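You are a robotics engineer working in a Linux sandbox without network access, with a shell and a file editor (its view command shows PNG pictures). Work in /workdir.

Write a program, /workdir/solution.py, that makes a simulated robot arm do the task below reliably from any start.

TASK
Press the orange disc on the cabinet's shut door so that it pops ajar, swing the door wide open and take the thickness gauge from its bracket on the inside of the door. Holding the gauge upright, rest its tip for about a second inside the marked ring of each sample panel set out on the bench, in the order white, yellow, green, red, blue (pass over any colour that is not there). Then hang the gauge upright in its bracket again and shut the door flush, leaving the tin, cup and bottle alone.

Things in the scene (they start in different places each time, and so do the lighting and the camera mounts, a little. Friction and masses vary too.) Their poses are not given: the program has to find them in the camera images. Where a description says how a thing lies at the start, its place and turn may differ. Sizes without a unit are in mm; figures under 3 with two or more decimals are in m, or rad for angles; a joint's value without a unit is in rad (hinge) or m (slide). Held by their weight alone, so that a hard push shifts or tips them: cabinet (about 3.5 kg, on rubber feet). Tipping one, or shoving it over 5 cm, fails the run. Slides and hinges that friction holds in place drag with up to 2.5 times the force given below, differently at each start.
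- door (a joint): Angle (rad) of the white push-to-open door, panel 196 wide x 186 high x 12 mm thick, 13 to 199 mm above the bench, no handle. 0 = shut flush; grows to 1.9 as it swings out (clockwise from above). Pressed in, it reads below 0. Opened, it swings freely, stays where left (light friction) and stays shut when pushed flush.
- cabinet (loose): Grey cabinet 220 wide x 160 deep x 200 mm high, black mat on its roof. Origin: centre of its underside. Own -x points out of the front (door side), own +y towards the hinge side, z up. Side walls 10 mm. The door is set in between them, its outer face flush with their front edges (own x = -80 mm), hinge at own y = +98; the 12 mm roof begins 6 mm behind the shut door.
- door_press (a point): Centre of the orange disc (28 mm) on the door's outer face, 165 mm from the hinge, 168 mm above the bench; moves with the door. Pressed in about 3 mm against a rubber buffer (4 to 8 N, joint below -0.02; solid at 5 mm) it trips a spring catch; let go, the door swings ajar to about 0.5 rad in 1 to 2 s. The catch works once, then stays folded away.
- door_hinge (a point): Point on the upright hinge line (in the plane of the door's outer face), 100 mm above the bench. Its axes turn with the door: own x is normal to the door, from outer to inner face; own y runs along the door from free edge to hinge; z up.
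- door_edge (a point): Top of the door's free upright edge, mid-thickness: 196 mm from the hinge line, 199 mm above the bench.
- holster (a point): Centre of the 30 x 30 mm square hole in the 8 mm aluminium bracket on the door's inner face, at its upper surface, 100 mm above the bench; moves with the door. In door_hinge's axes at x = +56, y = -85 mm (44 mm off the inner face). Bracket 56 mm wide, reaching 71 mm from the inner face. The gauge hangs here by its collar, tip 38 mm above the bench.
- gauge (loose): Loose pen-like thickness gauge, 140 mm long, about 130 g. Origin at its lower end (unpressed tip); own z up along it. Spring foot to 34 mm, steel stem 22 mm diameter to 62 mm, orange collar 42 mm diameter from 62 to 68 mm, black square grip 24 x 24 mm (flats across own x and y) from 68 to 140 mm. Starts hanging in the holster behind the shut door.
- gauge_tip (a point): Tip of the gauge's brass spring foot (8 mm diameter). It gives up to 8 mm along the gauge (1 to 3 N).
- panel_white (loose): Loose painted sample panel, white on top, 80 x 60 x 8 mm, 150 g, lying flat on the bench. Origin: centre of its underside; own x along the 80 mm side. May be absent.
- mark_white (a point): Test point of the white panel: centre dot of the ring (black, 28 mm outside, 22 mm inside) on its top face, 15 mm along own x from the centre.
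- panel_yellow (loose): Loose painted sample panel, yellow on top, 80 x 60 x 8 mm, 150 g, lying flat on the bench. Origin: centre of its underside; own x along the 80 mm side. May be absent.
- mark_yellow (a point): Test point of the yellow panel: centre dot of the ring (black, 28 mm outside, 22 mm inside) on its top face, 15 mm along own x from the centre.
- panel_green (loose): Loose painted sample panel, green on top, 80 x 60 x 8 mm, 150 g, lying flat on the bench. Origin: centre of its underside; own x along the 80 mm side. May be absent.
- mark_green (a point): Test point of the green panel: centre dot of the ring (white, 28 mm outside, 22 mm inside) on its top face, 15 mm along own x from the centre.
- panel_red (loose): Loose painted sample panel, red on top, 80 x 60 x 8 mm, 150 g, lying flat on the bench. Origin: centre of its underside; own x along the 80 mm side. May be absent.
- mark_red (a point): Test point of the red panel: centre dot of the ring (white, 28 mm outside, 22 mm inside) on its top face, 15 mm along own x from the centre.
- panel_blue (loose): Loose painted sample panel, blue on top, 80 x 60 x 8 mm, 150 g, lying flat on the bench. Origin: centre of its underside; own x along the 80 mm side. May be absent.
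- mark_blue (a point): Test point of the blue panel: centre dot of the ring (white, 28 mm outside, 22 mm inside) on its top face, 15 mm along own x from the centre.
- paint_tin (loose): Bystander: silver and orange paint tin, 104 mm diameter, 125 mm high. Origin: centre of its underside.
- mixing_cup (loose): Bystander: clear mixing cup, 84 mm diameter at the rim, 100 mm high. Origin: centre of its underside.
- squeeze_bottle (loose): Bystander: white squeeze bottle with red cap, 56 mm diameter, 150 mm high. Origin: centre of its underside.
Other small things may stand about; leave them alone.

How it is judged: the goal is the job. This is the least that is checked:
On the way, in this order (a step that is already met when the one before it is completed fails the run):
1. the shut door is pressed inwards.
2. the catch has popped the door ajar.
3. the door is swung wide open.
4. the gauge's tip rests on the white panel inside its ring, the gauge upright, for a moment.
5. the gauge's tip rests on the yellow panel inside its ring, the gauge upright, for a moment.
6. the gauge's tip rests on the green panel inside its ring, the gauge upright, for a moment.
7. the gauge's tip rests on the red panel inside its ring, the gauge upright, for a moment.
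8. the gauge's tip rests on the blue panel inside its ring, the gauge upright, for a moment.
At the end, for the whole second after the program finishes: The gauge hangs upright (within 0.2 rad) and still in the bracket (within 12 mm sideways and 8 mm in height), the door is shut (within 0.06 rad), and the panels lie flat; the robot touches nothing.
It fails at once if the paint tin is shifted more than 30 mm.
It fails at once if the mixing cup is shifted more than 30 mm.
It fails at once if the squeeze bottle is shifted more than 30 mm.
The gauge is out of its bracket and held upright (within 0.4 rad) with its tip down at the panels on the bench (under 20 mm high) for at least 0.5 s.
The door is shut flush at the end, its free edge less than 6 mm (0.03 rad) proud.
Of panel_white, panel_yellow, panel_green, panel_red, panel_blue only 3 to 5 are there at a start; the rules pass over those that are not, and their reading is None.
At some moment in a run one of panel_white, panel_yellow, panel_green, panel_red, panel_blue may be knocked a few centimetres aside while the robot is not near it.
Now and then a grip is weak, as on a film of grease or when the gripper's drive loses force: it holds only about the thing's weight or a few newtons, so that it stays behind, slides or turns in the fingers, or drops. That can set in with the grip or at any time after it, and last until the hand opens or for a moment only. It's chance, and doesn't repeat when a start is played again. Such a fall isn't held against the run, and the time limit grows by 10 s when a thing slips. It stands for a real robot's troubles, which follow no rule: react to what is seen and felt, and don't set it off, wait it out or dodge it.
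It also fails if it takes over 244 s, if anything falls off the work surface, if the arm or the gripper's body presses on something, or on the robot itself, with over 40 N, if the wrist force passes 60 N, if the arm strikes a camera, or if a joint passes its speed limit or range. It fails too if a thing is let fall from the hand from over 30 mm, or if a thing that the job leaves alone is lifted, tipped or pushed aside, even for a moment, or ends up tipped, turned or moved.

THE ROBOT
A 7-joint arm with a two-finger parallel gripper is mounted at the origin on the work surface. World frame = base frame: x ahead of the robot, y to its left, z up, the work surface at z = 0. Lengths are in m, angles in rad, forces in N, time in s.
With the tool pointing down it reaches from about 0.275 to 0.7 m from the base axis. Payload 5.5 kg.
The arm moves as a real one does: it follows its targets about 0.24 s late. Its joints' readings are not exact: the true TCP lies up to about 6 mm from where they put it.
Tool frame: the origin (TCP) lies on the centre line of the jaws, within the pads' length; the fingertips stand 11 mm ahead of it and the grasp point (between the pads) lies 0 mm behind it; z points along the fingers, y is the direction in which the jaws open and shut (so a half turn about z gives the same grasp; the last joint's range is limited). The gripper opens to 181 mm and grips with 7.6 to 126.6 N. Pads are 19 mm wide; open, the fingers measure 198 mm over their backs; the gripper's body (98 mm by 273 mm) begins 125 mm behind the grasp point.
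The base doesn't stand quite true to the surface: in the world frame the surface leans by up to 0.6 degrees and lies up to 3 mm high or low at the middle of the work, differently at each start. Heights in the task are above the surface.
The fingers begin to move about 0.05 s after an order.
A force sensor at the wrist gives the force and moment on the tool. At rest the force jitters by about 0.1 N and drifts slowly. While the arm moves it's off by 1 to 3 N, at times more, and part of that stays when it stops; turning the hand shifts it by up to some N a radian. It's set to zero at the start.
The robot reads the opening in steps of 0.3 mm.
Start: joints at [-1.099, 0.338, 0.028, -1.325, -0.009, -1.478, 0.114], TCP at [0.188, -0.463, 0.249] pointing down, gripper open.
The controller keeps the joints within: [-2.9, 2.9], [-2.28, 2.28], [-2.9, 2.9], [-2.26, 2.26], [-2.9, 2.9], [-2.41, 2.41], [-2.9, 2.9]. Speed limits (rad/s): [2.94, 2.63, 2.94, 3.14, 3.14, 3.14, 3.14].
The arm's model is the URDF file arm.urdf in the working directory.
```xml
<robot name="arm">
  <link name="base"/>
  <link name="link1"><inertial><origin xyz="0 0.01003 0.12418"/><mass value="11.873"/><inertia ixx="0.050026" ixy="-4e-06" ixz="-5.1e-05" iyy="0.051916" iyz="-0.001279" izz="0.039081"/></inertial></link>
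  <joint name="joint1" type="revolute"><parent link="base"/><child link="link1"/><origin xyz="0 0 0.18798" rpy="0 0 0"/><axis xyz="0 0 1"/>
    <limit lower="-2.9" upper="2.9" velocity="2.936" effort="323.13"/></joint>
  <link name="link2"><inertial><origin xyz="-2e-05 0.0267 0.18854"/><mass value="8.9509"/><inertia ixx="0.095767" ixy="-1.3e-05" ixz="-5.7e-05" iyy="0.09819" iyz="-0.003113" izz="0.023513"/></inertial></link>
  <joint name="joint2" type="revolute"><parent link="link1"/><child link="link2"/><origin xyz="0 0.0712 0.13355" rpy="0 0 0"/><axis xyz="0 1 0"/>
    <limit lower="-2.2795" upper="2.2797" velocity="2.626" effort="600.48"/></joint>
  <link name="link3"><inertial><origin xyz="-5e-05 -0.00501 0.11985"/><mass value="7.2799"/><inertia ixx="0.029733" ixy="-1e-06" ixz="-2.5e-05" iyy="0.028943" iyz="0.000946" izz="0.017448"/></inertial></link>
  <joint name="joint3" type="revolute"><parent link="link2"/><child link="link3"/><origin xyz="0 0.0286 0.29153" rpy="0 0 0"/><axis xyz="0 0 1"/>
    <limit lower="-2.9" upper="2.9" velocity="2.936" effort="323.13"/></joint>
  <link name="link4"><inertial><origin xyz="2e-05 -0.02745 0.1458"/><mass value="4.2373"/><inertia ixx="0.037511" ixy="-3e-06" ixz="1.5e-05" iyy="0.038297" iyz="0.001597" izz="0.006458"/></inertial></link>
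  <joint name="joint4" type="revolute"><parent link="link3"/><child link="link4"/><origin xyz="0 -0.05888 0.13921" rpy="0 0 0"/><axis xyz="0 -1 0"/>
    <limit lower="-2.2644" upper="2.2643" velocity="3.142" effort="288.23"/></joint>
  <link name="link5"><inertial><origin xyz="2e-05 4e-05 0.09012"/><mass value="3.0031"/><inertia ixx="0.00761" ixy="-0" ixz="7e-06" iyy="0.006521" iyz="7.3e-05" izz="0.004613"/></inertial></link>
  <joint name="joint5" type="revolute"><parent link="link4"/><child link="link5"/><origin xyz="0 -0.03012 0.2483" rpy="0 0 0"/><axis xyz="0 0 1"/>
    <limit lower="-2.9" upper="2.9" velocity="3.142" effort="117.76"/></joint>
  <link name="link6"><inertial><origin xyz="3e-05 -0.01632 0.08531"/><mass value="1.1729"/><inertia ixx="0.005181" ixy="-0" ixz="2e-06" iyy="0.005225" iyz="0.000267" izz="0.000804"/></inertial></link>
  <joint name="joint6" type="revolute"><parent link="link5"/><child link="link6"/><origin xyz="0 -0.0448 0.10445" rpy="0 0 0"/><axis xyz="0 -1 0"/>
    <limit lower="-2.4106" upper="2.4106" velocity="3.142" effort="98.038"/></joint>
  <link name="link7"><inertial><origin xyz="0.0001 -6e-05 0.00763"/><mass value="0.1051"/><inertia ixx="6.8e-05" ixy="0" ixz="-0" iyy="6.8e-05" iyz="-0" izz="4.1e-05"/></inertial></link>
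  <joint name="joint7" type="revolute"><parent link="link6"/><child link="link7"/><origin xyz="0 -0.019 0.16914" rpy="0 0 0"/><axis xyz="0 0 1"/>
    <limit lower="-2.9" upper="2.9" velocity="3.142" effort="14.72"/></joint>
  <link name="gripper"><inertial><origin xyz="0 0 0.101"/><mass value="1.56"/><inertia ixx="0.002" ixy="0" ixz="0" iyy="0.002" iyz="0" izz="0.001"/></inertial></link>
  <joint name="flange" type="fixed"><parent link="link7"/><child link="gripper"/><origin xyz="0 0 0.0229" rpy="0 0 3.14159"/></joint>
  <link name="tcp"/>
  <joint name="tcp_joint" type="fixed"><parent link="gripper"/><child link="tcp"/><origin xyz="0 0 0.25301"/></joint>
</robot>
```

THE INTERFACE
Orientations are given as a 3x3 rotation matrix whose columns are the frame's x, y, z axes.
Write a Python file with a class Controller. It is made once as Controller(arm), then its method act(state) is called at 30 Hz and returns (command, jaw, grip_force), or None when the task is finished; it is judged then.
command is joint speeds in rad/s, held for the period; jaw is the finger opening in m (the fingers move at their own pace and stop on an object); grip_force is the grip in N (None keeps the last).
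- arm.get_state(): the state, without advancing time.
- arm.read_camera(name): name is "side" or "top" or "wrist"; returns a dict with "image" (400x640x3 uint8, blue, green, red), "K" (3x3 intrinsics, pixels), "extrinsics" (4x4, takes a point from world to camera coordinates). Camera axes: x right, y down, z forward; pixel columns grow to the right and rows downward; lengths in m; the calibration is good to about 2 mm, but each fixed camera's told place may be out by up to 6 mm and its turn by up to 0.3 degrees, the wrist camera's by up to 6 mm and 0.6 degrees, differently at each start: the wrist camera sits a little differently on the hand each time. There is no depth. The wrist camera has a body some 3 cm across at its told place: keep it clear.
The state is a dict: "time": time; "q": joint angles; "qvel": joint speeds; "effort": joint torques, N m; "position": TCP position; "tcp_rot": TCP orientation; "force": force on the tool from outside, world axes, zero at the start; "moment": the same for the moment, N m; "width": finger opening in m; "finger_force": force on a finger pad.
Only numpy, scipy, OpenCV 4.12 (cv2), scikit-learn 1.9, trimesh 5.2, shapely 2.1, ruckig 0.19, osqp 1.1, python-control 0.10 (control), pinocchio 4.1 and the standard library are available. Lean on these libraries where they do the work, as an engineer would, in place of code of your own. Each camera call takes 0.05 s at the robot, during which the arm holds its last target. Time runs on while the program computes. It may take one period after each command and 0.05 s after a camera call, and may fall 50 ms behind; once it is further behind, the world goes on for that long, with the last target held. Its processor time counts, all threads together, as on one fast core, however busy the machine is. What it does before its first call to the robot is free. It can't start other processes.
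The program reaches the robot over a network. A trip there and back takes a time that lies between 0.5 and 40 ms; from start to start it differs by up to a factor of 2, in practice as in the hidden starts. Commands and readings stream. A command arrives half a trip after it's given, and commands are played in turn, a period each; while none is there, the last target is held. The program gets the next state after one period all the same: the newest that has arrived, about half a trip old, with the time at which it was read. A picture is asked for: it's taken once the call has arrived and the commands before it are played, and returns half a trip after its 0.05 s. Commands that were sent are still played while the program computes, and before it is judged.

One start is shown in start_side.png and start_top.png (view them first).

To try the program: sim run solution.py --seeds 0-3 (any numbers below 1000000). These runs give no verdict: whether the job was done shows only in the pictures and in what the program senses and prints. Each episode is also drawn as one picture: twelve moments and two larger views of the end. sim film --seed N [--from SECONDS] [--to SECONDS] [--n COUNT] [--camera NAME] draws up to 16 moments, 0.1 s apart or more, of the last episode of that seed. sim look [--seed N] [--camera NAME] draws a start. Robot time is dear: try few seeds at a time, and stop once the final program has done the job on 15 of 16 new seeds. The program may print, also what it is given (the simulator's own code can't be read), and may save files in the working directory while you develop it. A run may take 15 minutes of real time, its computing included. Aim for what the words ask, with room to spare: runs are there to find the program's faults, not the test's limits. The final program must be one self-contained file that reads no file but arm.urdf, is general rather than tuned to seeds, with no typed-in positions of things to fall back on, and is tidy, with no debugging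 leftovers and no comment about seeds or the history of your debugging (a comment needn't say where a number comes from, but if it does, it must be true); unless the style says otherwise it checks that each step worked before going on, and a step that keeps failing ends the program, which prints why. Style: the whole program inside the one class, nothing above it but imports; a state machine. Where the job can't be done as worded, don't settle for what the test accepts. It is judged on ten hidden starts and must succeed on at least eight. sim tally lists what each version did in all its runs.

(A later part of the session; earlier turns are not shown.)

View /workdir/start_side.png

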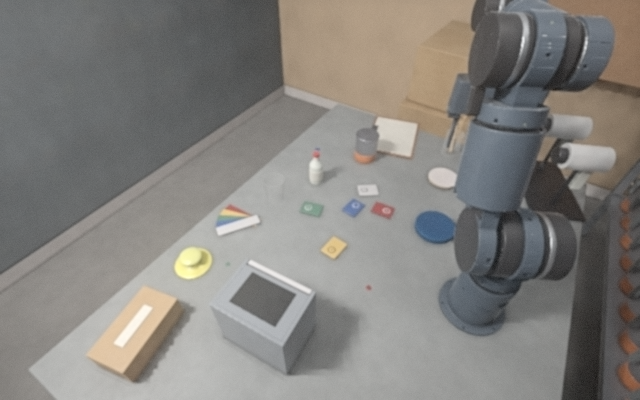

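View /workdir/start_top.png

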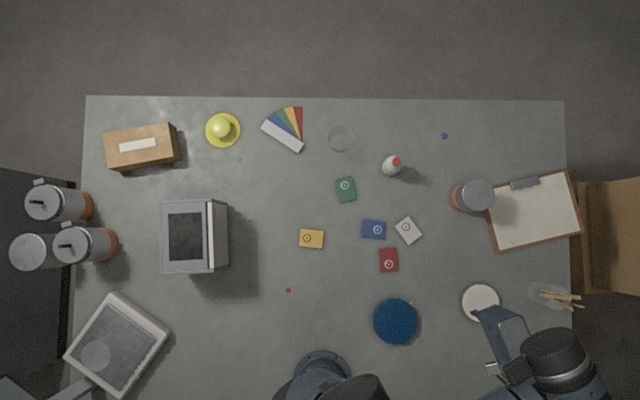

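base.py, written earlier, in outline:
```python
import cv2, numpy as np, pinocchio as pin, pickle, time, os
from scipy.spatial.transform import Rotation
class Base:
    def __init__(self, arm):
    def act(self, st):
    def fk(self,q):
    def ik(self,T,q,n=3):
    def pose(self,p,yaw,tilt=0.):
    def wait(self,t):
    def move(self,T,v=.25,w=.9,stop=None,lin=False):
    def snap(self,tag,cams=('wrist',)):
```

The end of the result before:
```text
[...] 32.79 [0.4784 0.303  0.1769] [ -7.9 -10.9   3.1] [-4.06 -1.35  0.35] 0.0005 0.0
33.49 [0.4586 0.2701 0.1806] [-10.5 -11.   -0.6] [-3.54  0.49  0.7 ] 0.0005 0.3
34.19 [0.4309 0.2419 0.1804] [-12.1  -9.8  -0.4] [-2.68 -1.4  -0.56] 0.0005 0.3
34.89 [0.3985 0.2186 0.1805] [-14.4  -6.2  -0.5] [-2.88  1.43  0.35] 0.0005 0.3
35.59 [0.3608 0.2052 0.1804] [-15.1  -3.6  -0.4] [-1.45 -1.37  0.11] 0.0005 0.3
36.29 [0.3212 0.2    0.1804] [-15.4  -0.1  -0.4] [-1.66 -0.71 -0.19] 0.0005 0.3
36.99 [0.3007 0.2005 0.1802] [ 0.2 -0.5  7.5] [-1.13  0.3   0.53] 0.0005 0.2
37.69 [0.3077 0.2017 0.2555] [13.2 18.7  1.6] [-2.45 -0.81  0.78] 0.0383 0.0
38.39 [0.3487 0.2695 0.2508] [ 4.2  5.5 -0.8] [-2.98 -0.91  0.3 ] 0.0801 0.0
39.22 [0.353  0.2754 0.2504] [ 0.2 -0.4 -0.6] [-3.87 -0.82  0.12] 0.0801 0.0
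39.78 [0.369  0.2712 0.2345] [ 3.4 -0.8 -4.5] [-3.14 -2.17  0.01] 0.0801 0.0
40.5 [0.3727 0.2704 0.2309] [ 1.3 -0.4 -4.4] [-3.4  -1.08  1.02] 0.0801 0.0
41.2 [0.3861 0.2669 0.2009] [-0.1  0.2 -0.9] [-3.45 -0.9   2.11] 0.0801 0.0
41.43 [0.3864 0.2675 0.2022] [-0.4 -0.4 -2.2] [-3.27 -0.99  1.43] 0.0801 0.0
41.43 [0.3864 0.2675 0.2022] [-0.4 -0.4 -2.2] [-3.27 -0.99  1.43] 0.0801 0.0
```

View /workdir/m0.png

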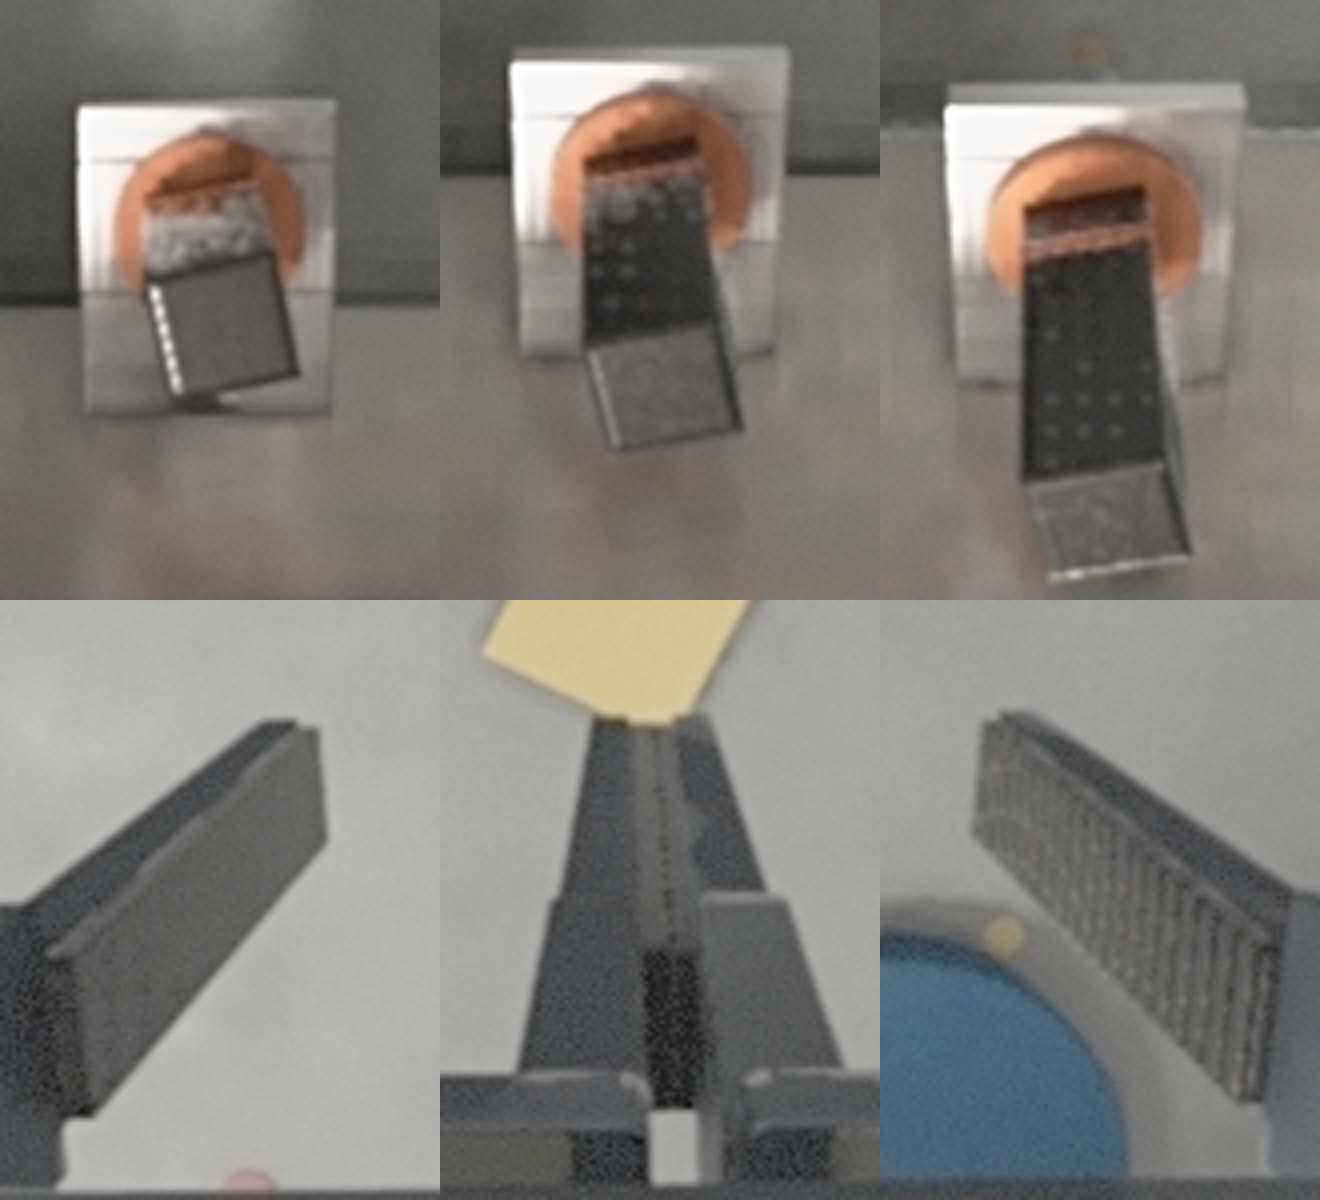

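```bash
cd /workdir; cat > off2.py <<'E'
import cv2,numpy as np,pickle,glob
from base import *
from scipy.optimize import least_squares
np.set_printoptions(precision=4,suppress=True,linewidth=150)
log,shots=pickle.load(open(sorted(glob.glob('data/run*'))[0],'rb'))
def TT(st):
    T=np.eye(4);T[:3,:3]=st['tcp_rot'];T[:3,3]=st['position'];return T
def proj(P,X):
    h=X@P[:,:3].T+P[:,3]; return h[...,:2]/h[...,2:]
def line(a,b,n):
    t=np.linspace(0,1,n+1)[:,None]; p=np.array(a)*(1-t)+np.array(b)*t; return np.stack([p[:-1],p[1:]],1)
def edges(g,seg,reach):
    m=seg.mean(1); t=seg[:,1]-seg[:,0]; n=np.c_[t[:,1],-t[:,0]]/np.linalg.norm(t,axis=1)[:,None]
    s=np.arange(-reach-1,reach+1.01,.5); xy=(m[:,None]+s[None,:,None]*n[:,None]).astype(np.float32)
    p=cv2.remap(g,xy[...,0],xy[...,1],cv2.INTER_CUBIC,borderMode=cv2.BORDER_REPLICATE)
    d=p[:,2:]-p[:,:-2]; k=d[:,1:-1].argmax(1)+1; i=np.arange(len(k)); a,b,c=d[i,k-1],d[i,k],d[i,k+1]
    o=s[k+1]+.25*np.clip((a-c)/np.minimum(a-2*b+c,-1e-6),-2,2)
    return m+o[:,None]*n,n,b
def fit(gs,outline,x0,sig,reaches,thr=4):
    x=np.array(x0,float)
    for r in reaches:
        q,n,b=[np.concatenate(z) for z in zip(*[edges(g,s,r) for g,s in zip(gs,outline(x))])]; w=b>thr
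        f=lambda x:np.r_[(((np.concatenate(outline(x)).mean(1)-q)*n).sum(1))[w],(x-x0)/sig*.5]
        x=least_squares(f,x,loss='cauchy',f_scale=max(.4,r/5),x_scale=sig).x
    return x,((np.concatenate(outline(x)).mean(1)-q)*n).sum(1),b
G=lambda i:cv2.GaussianBlur(cv2.cvtColor(shots[i][2]['image'],cv2.COLOR_BGR2GRAY).astype(np.float32),(0,0),.8)
K=shots[0][2]['K']; Et=shots[0][2]['extrinsics']@TT(shots[0][3])
def X(x):
    T=np.eye(4);T[:3,:3]=pin.exp3(x[3:6]);T[:3,3]=x[:3];return T
def pads(w):
    h=w/2;z=.011;e=.0095
    return np.concatenate([line([-e,-h,z-.002],[-e,-h,-.045],24),line([e-.002,-h,z],[-e+.002,-h,z],8),line([-e,h,-.045],[-e,h,z-.002],24),line([-e+.002,h,z],[e-.002,h,z],8)])
ids=[0,3,4]
out=lambda x:[proj(K@(X(x)@Et)[:3],pads(shots[i][3]['width'])) for i in ids]
x,r,b=fit([G(i) for i in ids],out,np.zeros(6),np.r_[[.004]*3,[.007]*3],[16,8,3,2])
print(x); print(r.reshape(3,-1).round(1)); print(b.reshape(3,-1).round())
im=cv2.resize(shots[4][2]['image'],None,fx=4,fy=4,interpolation=cv2.INTER_CUBIC)
for p in out(x)[2].mean(1): cv2.circle(im,tuple((p*4+1.5).astype(int)),1,(0,0,255),-1)
cv2.imwrite('m0.png',im[850:1400,700:2000])
# cabinet
for i in (8,):
  P=K@(X(x)@shots[i][2]['extrinsics'])[:3]
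  def cab(p):
    x0,x1,hy=p[4:7]; z=.2005
    s=[line([x0,-hy,z],[x0,hy,z],20),line([x0,hy,z],[x1,hy,z],14),line([x1,hy,z],[x1,-hy,z],20),line([x1,-hy,z],[x0,-hy,z],14)]
    z=.199
    s+=[line([-.068,-.095,z],[-.068,.095,z],20),line([-.08,.095,z],[-.08,-.095,z],20),line([-.079,-.098,z],[-.069,-.098,z],4),line([-.069,.098,z],[-.079,.098,z],4)]
    z=.2
    s+=[line([-.062,.095,z],[-.062,-.095,z],20),line([-.07,-.11,z],[.07,-.11,z],10),line([.08,-.1,z],[.08,.1,z],10)]
    s=np.concatenate(s)@pin.exp3(np.array([0,0,p[3]])).T+p[:3]
    return [proj(P,s)]
  p,r,b=fit([G(i)],cab,np.array([.424,.44,0,1.466,-.04,.056,.068]),np.array([.01,.01,.01,.05,.01,.01,.01]),[12,6,3,2])
  print(p,r.round(1),b.round(),sep='\n')
  im=cv2.resize(shots[i][2]['image'],None,fx=3,fy=3,interpolation=cv2.INTER_CUBIC)
  for q in cab(p)[0].mean(1): cv2.circle(im,tuple((q*3+1).astype(int)),2,(0,0,255),-1)
  cv2.imwrite('m1.png',im[100:1100,200:1200])
# lag
t=np.array([l[0]['time'] for l in log]); q=np.array([l[0]['q'] for l in log]); qc=np.array([l[1] for l in log])
k=np.searchsorted(t,37.0); print(np.c_[t,qc[:,0]*1e3,q[:,0]*1e3][np.searchsorted(t,21.5):][:1])
b=Base.__new__(Base); b.run=lambda:0; b.__init__(None)
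for l in log[np.searchsorted(t,16.6):][:22]: print(round(l[0]['time'],3),b.fk(l[1])[1,3].round(5),l[0]['position'][1].round(5))
E
python off2.py
```

View /workdir/m0.png

View /workdir/m1.png

```text
[ 0.0028  0.0034 -0.0027 -0.0043 -0.0077 -0.0051]
[[ 0.1 -0.3  0.3  0.   0.4  0.1 -0.1  0.4  0.  -0.2 -0.1  0.4  0.1  0.1 -0.1 -0.   0.1  0.  -0.   0.   0.1  0.2 -0.1  0.1 -0.1  0.1  0.1  0.1  0.
   0.   0.1  0.   0.3  0.3 -0.2 -0.2 -0.2 -0.1 -0.3 -0.  -0.3 -0.3 -0.   0.   0.1 -0.2 -0.3  0.1 -0.   0.4 -0.   0.3  0.   0.3  0.   0.3  0.1  0.1
   0.1 -0.1  0.1  0.1  0.1  0.2]
 [ 0.  -0.3  0.1 -0.  -0.2  0.1 -0.2  0.3 -0.  -0.3 -0.1  0.3  0.1  0.1 -0.2 -0.1  0.  -0.  -0.   0.   0.1 -0.1 -0.2 -0.  -0.1 -0.   0.  -0.  -0.2
  -0.1 -0.  -0.1  0.3  0.4  0.   0.  -0.   0.   0.9  0.   0.5  0.8  0.6  0.3  0.1  0.1 -0.3  0.  -0.1 -0.4  0.  -0.4 -0.1  0.1 -0.   0.3  0.  -0.
   0.  -0.2 -0.  -0.   0.1  0.2]
 [-0.3  0.   0.   0.2 -0.  -0.  -0.  -0.1  0.   0.1 -0.  -0.3 -0.2  0.   0.  -0.   0.   0.   0.2 -0.3 -0.3 -0.1 -0.  -0.3  0.2 -0.2 -0.1 -0.1 -0.
  -0.   0.1 -0.   1.1  1.3  2.5  2.5  2.5  1.5  2.2  1.   0.1  0.1  0.1 -0.6 -0.2 -0.2 -0.2 -0.4 -0.3  0.   0.  -0.2 -0.  -0.3 -0.2 -0.4 -0.4 -0.4
  -0.4 -0.1 -0.  -0.1 -0.1  0.2]]
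[[45. 42. 44. 48. 44. 49. 44. 47. 49. 44. 46. 46. 46. 50. 47. 49. 48. 45. 47. 47. 47. 43. 45. 45. 42. 43. 40. 42. 43. 41. 42. 41. 30. 26. 27. 26.
  26. 25. 25. 26. 24. 22. 21. 24. 23. 21. 21. 23. 22. 22. 23. 19. 21. 18. 21. 19. 23. 26. 27. 24. 26. 31. 29. 29.]
 [36. 33. 35. 36. 32. 36. 34. 34. 36. 33. 34. 33. 35. 37. 35. 36. 36. 36. 39. 39. 38. 36. 40. 42. 32. 32. 30. 31. 33. 33. 32. 33. 12. 10. 11.  9.
   8.  9.  9.  8.  9. 10.  8.  9.  9. 12. 16. 19. 17. 18. 18. 18. 18. 17. 22. 17. 17. 20. 22. 19. 20. 22. 22. 22.]
 [23. 23. 24. 24. 24. 23. 24. 24. 24. 26. 26. 26. 25. 25. 26. 27. 26. 26. 25. 26. 27. 28. 27. 25. 23. 21. 21. 23. 22. 21. 21. 22.  5.  2.  4.  2.
   0.  2. -1.  2. 12. 13. 12. 13. 12. 14. 14. 13. 13. 15. 14. 12. 14. 14. 14. 16. 13. 14. 16. 15. 14. 19. 19. 21.]]
[ 0.4186  0.4334  0.0019  1.4504 -0.04    0.0715  0.0702]
[-2.5  1.6  2.3  2.4 -1.4 -0.5 -1.5  0.8 -1.9  1.2  1.5  1.1 -0.8 -1.8 -1.   2.5 -1.4 -0.4 -0.8  1.6 -0.1 -0.1  0.1  0.   0.1  0.1 -0.  -0.   0.
 -0.  -0.1  0.   2.5 -0.5 -2.5 -2.5 -2.5 -2.3 -2.1 -2.5 -0.5  0.1 -0.1 -0.2 -0.1  0.2  0.2  0.   0.  -0.1  0.   0.2  0.2  0.1  0.1 -0.3 -0.1  0.
 -0.1  0.1  0.1  0.2  0.   0.  -0.1 -0.1 -0.3 -0.   0.7  0.9  0.7  0.6  0.6  0.6  0.6  0.6  0.3  0.3  0.3  0.6  0.4  0.5  0.5  0.4  0.6  0.5  0.5
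  0.3  0.1  0.1  0.  -0.   0.   0.  -0.1  0.3  0.5  0.4  0.3  0.3  0.5  0.4  0.3  0.2  0.3  0.3  0.1  0.2  0.3  0.3  0.4  0.4  0.4  0.4  0.3  0.3
  0.2  0.2  0.2  0.2  0.3  0.2  0.2  0.4  0.3 -0.5 -0.5 -0.4 -0.2 -0.5  0.1 -0.3 -0.4 -0.2  0.6  0.2 -0.3 -0.2  0.2  0.2  0.   0.2 -1.1 -1.1 -1.3
 -1.3 -0.9 -0.6 -0.5 -0.6 -0.4 -0.6 -0.3  2.1 -2.6 -0. ]
[ 0.  1.  1.  2.  2.  1.  1.  1.  1.  1.  1.  0.  1.  0.  0.  1.  0.  0.  0.  1. 32. 32. 34. 33. 33. 36. 40. 46. 50. 52. 57.  2. -1. -1. -2.  6.  5.
  7.  6. -0. 46.  9. 10.  9. 13. 12. 13. 14. 14. 13. 11. 10.  8.  7.  0. -0.  2. 39. 39. 38. 36. 36. 37. 40. 38. 33. 29. 29. 43. 50. 53. 55. 59. 59.
 50. 54. 53. 54. 53. 66. 66. 62. 73. 67. 62. 62. 65. 63. 28. 29. 29. 26. 26. 26. 27. 48. 50. 52. 50. 50. 50. 53. 51. 46. 40. 38. 33. 30. 33. 29. 29.
 28. 57. 55. 55. 51. 36. 35. 35. 34. 32. 36. 36. 39. 39. 22. 22. 23. 23. 23. 20. 18. 15. 17. 37. 27.  9. 12. 19. 24. 27. 28.  8.  8.  7.  9.  4.  6.
 10. 18. 21. 26. -7.  5.  3. 37.]
[[ 21.5    379.1121 376.383 ]]
16.608 0.31365 0.3144
16.642 0.31365 0.3144
16.675 0.31365 0.31428
16.967 0.31382 0.31384
17.0 0.31399 0.31381
17.033 0.31415 0.31381
17.067 0.31432 0.3138
17.1 0.31449 0.31378
17.133 0.31465 0.31378
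17.167 0.31482 0.31377
17.2 0.31498 0.31377
17.233 0.31515 0.3138
17.267 0.31532 0.31377
17.3 0.31548 0.31378
17.333 0.31565 0.31375
17.367 0.31582 0.31378
17.4 0.31598 0.31376
17.433 0.31615 0.31379
17.467 0.31631 0.31377
17.5 0.31648 0.31377
17.533 0.31665 0.31378
17.567 0.31681 0.31376
```

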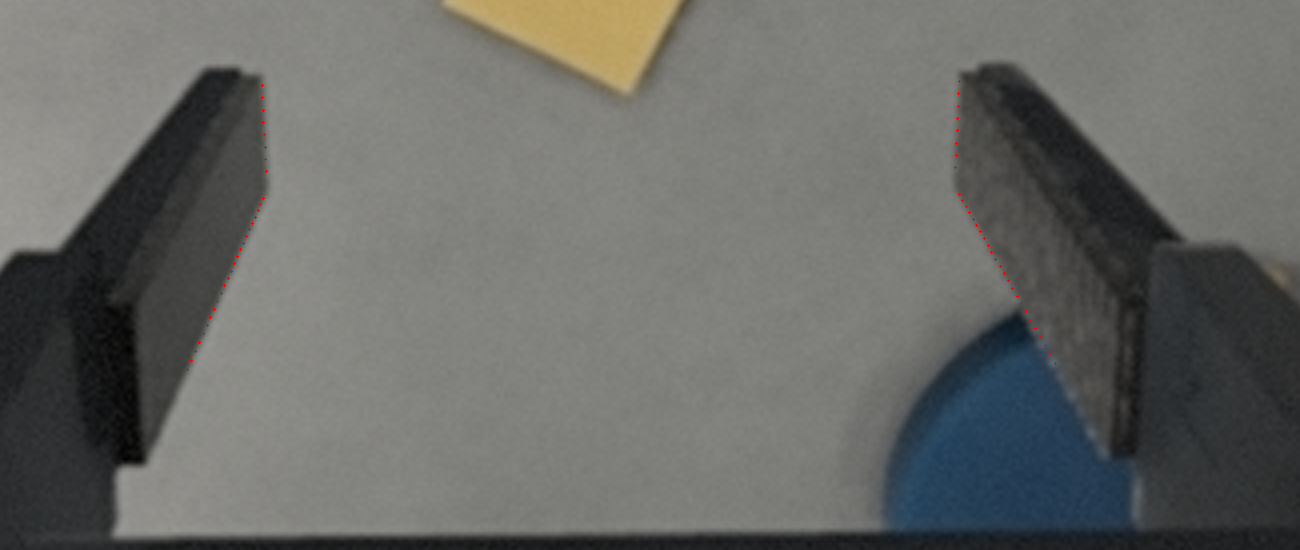

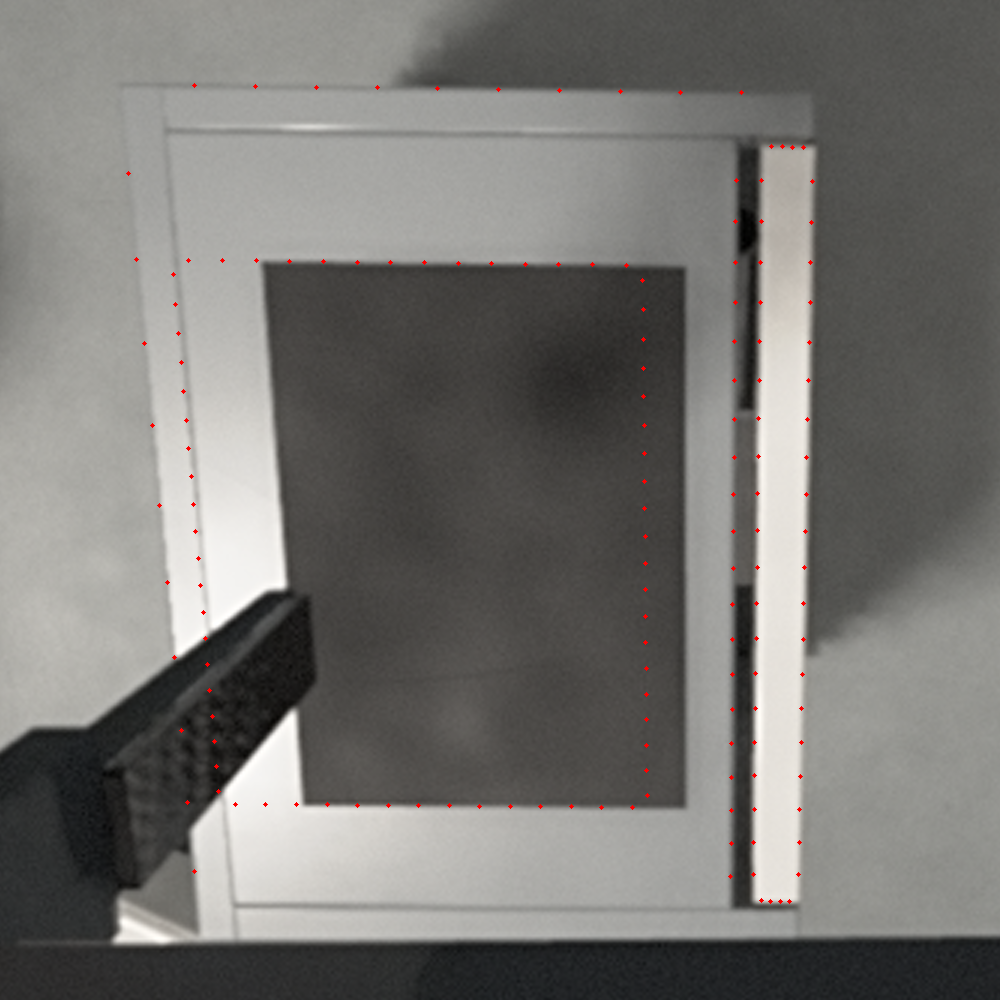

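```bash
cd /workdir; cat > off3.py <<'E'
import pickle,glob
from base import *
import matplotlib; matplotlib.use('Agg'); import matplotlib.pyplot as P
log,shots=pickle.load(open(sorted(glob.glob('data/run*'))[0],'rb'))
b=Base.__new__(Base); b.run=lambda:0; b.__init__(None)
t=np.array([l[0]['time'] for l in log]); p=np.array([l[0]['position'] for l in log]); c=np.array([b.fk(l[1])[:3,3] for l in log])
f,a=P.subplots(3,2,figsize=(14,10))
for k,(t0,t1,ax) in enumerate([(16,19,1),(20.5,22.7,1),(31.5,33,2),(3.8,5.5,0),(10.6,12,1),(40.5,41.5,2)]):
    m=(t>t0)&(t<t1); A=a.flat[k]; A.plot(t[m],c[m,ax]*1e3,'.-');A.plot(t[m],p[m,ax]*1e3,'.-');A.grid()
P.savefig('m0.png')
E
python off3.py
```

View /workdir/m0.png

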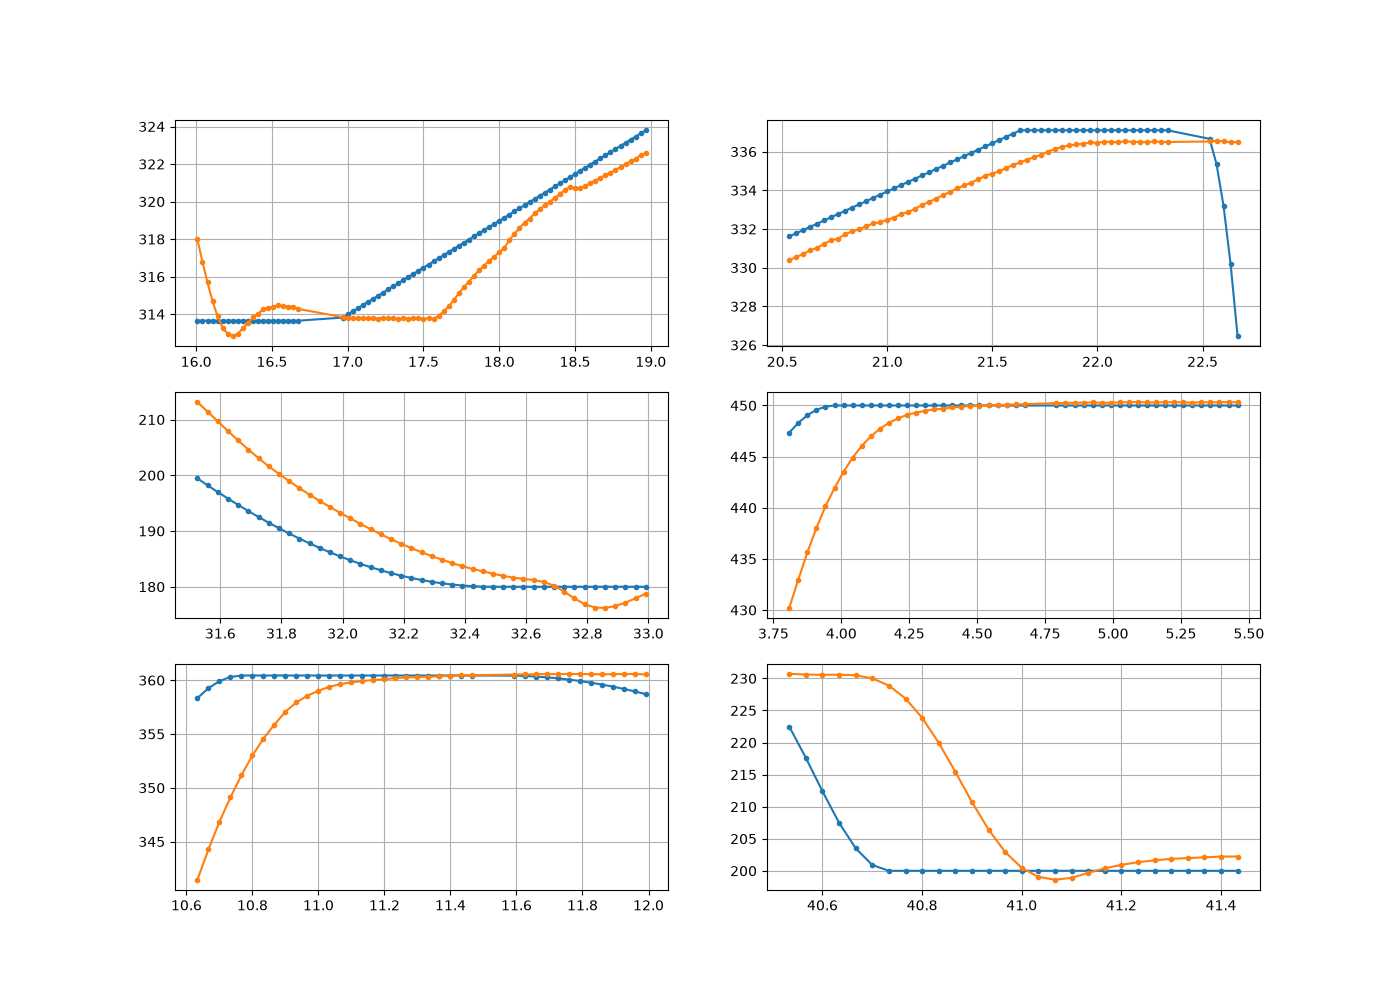

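```bash
cd /workdir; cat > off3.py <<'E'
import pickle,glob
from base import *
import matplotlib; matplotlib.use('Agg'); import matplotlib.pyplot as P
log,shots=pickle.load(open(sorted(glob.glob('data/run*'))[0],'rb'))
t=np.array([l[0]['time'] for l in log]); p=np.array([l[0]['q'] for l in log]); c=np.array([l[1] for l in log]); F=np.array([l[0]['force'] for l in log])
f,a=P.subplots(4,2,figsize=(14,12))
m=(t>16.2)&(t<19.5)
for k in range(7):
    A=a.flat[k]; A.plot(t[m],c[m,k]*1e3,'.-');A.plot(t[m],p[m,k]*1e3,'.-');A.grid()
a.flat[7].plot(t[m],F[m]);P.savefig('m0.png')
E
python off3.py
```

View /workdir/m0.png

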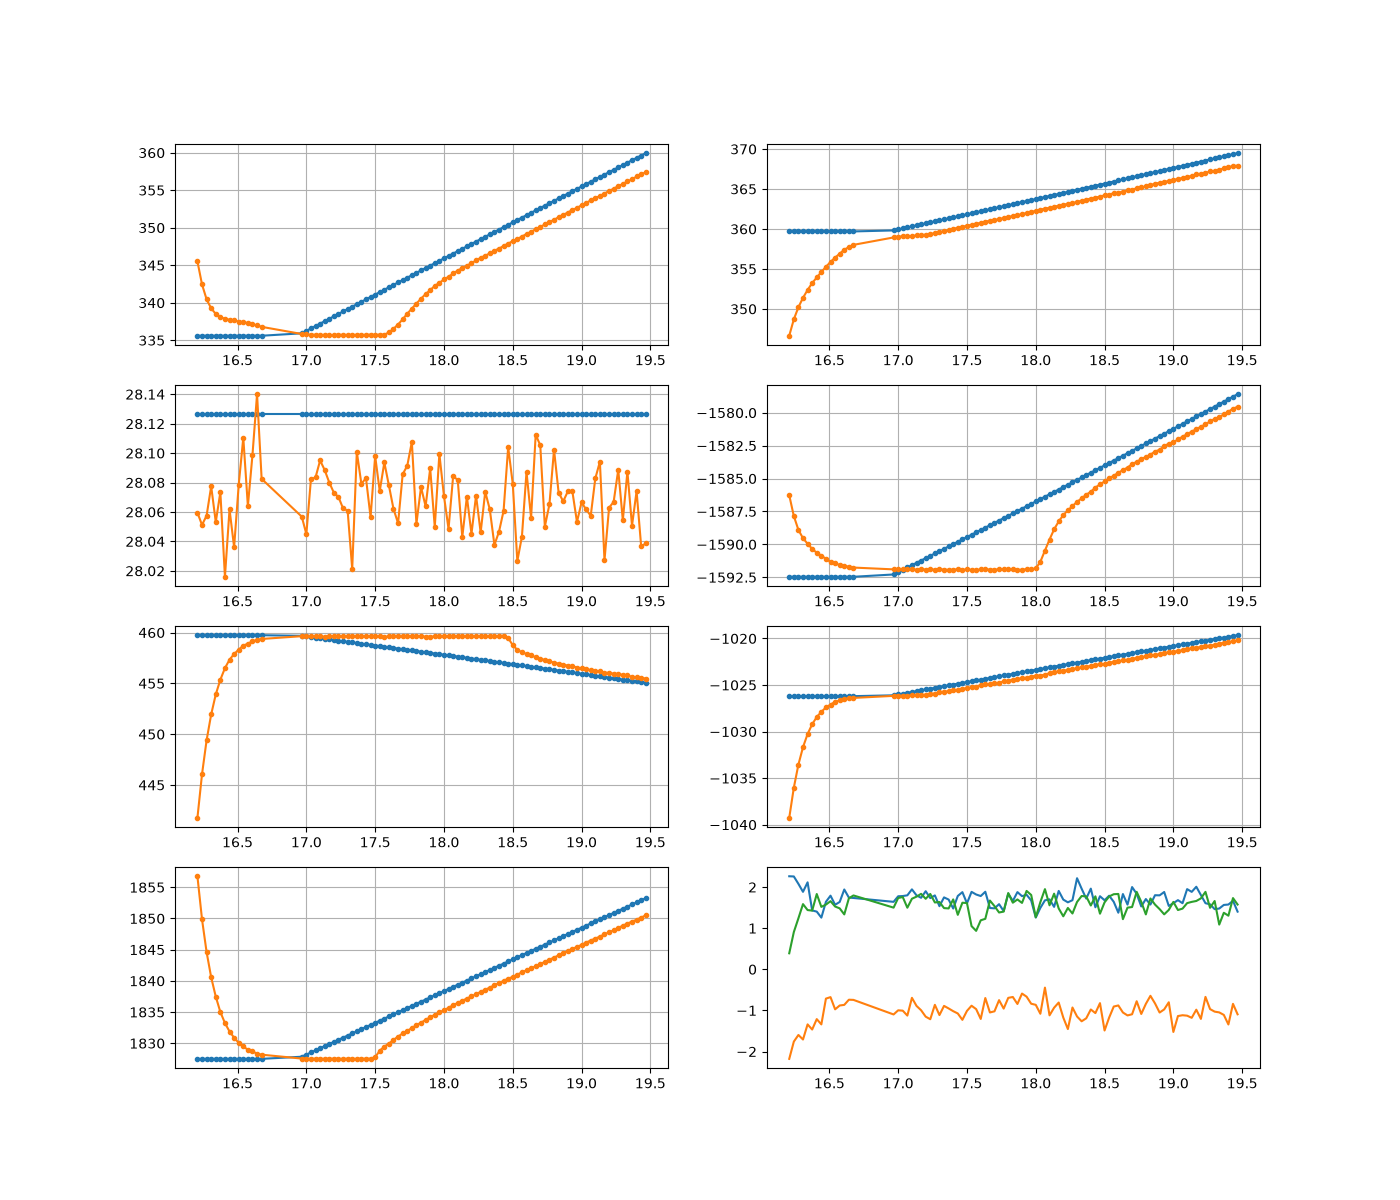

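```bash
cd /workdir; cat > off4.py <<'E'
import cv2,numpy as np,pickle,glob,time
from scipy import ndimage
d=pickle.load(open(sorted(glob.glob('data/start*'))[0],'rb'))['top']
P=d['K']@d['extrinsics'][:3]
res=.002
def plan(im,z):
    A=np.array([[res,0,.1],[0,res,-.7],[0,0,z],[0,0,1]])
    return cv2.warpPerspective(im.astype(np.float32),P@A,(400,600),flags=cv2.INTER_CUBIC|cv2.WARP_INVERSE_MAP,borderMode=cv2.BORDER_REPLICATE)
outs=[]
for i in range(7,20):
    im=d['image'] if i==7 else cv2.imread(f'pics/look_{i}.png')
    t0=time.time()
    p=plan(im,.008); g=p.mean(2)
    k=np.arange(-9,10)*res; r=np.hypot(*np.meshgrid(k,k)).astype(np.float32)
    s=cv2.matchTemplate(cv2.copyMakeBorder(g,9,9,9,9,cv2.BORDER_REPLICATE),np.exp(-((r-.0125)/.0035)**2),cv2.TM_CCOEFF_NORMED,mask=(r<.019).astype(np.float32))
    s=np.nan_to_num(s,posinf=0,neginf=0); a=abs(s)
    bench=np.median(p.reshape(-1,3),0); sm=cv2.GaussianBlur(p,(0,0),1)
    L=[]
    for v,u in np.argwhere((a>.5)&(a==ndimage.maximum_filter(a,15))):
        yaw=np.radians(np.arange(0,360,6))[:,None]
        def samp(x,y):
            return cv2.remap(sm,np.float32(u+(np.cos(yaw)*(x-.015)-np.sin(yaw)*y)/res),np.float32(v+(np.sin(yaw)*(x-.015)+np.cos(yaw)*y)/res),cv2.INTER_LINEAR)
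        t=np.linspace(-.8,.8,5); o=np.ones(5); bx,by=np.r_[t,t,o,-o],np.r_[o,-o,t,t]
        ins,out=samp(bx*.035,by*.025),samp(bx*.046,by*.036)
        col=np.median(ins.reshape(-1,3),0)
        di,do=np.linalg.norm(ins-col,axis=2),np.linalg.norm(out-col,axis=2)
        sc=((do-di)/(do+di+8)).mean(1)
        if sc.max()>.3: L.append((round(float(s[v,u]),2),round(float(sc.max()),2),(col/bench).round(2).tolist()))
    print(i,round(time.time()-t0,2)); [print('   ',l) for l in L]
    lg=np.log(p+20); e=np.linalg.norm(cv2.GaussianBlur(lg,(0,0),1.6)-cv2.GaussianBlur(lg,(0,0),4),axis=2)
    outs.append(np.clip(e/np.median(e)*30,0,255).astype(np.uint8).T[::-1,::-1])
cv2.imwrite('m0.png',cv2.resize(np.vstack([np.hstack(outs[i:i+3]) for i in (0,3,6,9)]),None,fx=.8,fy=.8,interpolation=cv2.INTER_AREA))
E
python off4.py
```

View /workdir/m0.png

```text
7 0.14
    (0.83, 0.37, [0.8899999856948853, 0.9700000286102295, 0.8199999928474426])
    (0.88, 0.41, [0.9300000071525574, 0.7599999904632568, 0.6499999761581421])
    (0.81, 0.65, [0.699999988079071, 0.699999988079071, 1.0199999809265137])
    (-0.82, 0.63, [1.4600000381469727, 1.4700000286102295, 1.4500000476837158])
8 0.12
    (0.83, 0.39, [0.8899999856948853, 0.9800000190734863, 0.8199999928474426])
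    (0.88, 0.4, [0.9300000071525574, 0.7599999904632568, 0.6499999761581421])
    (0.82, 0.65, [0.6899999976158142, 0.699999988079071, 1.0199999809265137])
    (-0.83, 0.63, [1.4600000381469727, 1.4600000381469727, 1.4500000476837158])
9 0.12
    (-0.84, 0.69, [1.399999976158142, 1.409999966621399, 1.4199999570846558])
    (0.82, 0.54, [0.7300000190734863, 0.8299999833106995, 0.6800000071525574])
    (-0.81, 0.55, [0.8700000047683716, 1.190000057220459, 1.3700000047683716])
    (0.85, 0.55, [1.0, 0.75, 0.6700000166893005])
10 0.11
    (0.85, 0.72, [0.5600000023841858, 0.5699999928474426, 0.9900000095367432])
    (0.82, 0.52, [0.75, 0.8399999737739563, 0.699999988079071])
    (0.82, 0.63, [0.9599999785423279, 0.7099999785423279, 0.6100000143051147])
    (-0.79, 0.68, [1.399999976158142, 1.4299999475479126, 1.440000057220459])
11 0.1
    (-0.79, 0.52, [0.9700000286102295, 1.2599999904632568, 1.440000057220459])
    (-0.8, 0.64, [1.3899999856948853, 1.409999966621399, 1.440000057220459])
    (0.79, 0.6, [0.8999999761581421, 1.0, 0.8399999737739563])
    (0.81, 0.46, [0.9900000095367432, 0.8100000023841858, 0.7099999785423279])
    (0.81, 0.56, [0.550000011920929, 0.550000011920929, 0.8999999761581421])
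12 0.11
    (0.82, 0.64, [0.9800000190734863, 0.7200000286102295, 0.6000000238418579])
    (-0.8, 0.62, [0.9100000262260437, 1.2899999618530273, 1.399999976158142])
    (0.87, 0.45, [0.8399999737739563, 0.9599999785423279, 0.7699999809265137])
13 0.11
    (-0.5, 0.37, [1.25, 1.1799999475479126, 1.2200000286102295])
    (-0.85, 0.55, [0.9200000166893005, 1.1799999475479126, 1.340000033378601])
    (-0.83, 0.62, [1.2000000476837158, 1.2000000476837158, 1.2400000095367432])
    (0.85, 0.6, [0.6100000143051147, 0.6100000143051147, 0.8799999952316284])
    (0.8, 0.53, [0.8700000047683716, 0.699999988079071, 0.6399999856948853])
    (0.8, 0.35, [0.7799999713897705, 0.8299999833106995, 0.7200000286102295])
    (0.54, 0.49, [1.100000023841858, 1.0800000429153442, 1.059999942779541])
14 0.12
    (-0.8, 0.62, [0.8299999833106995, 1.149999976158142, 1.2899999618530273])
    (0.78, 0.58, [0.9200000166893005, 0.6800000071525574, 0.5699999928474426])
    (0.82, 0.71, [0.7699999809265137, 0.8700000047683716, 0.7200000286102295])
15 0.1
    (-0.87, 0.5, [1.3899999856948853, 1.4299999475479126, 1.440000057220459])
    (0.88, 0.63, [1.0, 0.7699999809265137, 0.6700000166893005])
    (0.86, 0.59, [0.5, 0.5099999904632568, 0.8199999928474426])
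16 0.12
    (0.81, 0.72, [0.6299999952316284, 0.6200000047683716, 0.9900000095367432])
    (-0.82, 0.65, [1.309999942779541, 1.2999999523162842, 1.2999999523162842])
    (0.83, 0.65, [0.7900000214576721, 0.8700000047683716, 0.7099999785423279])
    (-0.79, 0.6, [0.8899999856948853, 1.2100000381469727, 1.350000023841858])
17 0.11
    (0.8, 0.42, [0.7799999713897705, 0.8500000238418579, 0.7300000190734863])
    (0.83, 0.51, [1.0099999904632568, 0.7900000214576721, 0.6899999976158142])
    (0.81, 0.57, [0.699999988079071, 0.699999988079071, 1.0499999523162842])
    (-0.84, 0.54, [0.9300000071525574, 1.25, 1.350000023841858])
18 0.12
    (-0.78, 0.39, [1.2899999618530273, 1.2699999809265137, 1.2899999618530273])
    (0.85, 0.56, [0.8500000238418579, 0.9200000166893005, 0.7900000214576721])
    (0.83, 0.54, [1.1299999952316284, 0.8500000238418579, 0.7699999809265137])
19 0.11
    (-0.74, 0.55, [0.8799999952316284, 1.190000057220459, 1.350000023841858])
    (0.8, 0.56, [0.9599999785423279, 0.7599999904632568, 0.6700000166893005])
    (0.79, 0.64, [0.7699999809265137, 0.8600000143051147, 0.7099999785423279])
    (0.83, 0.63, [0.6499999761581421, 0.6600000262260437, 1.0700000524520874])
    (-0.88, 0.69, [1.309999942779541, 1.3300000429153442, 1.3600000143051147])
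```

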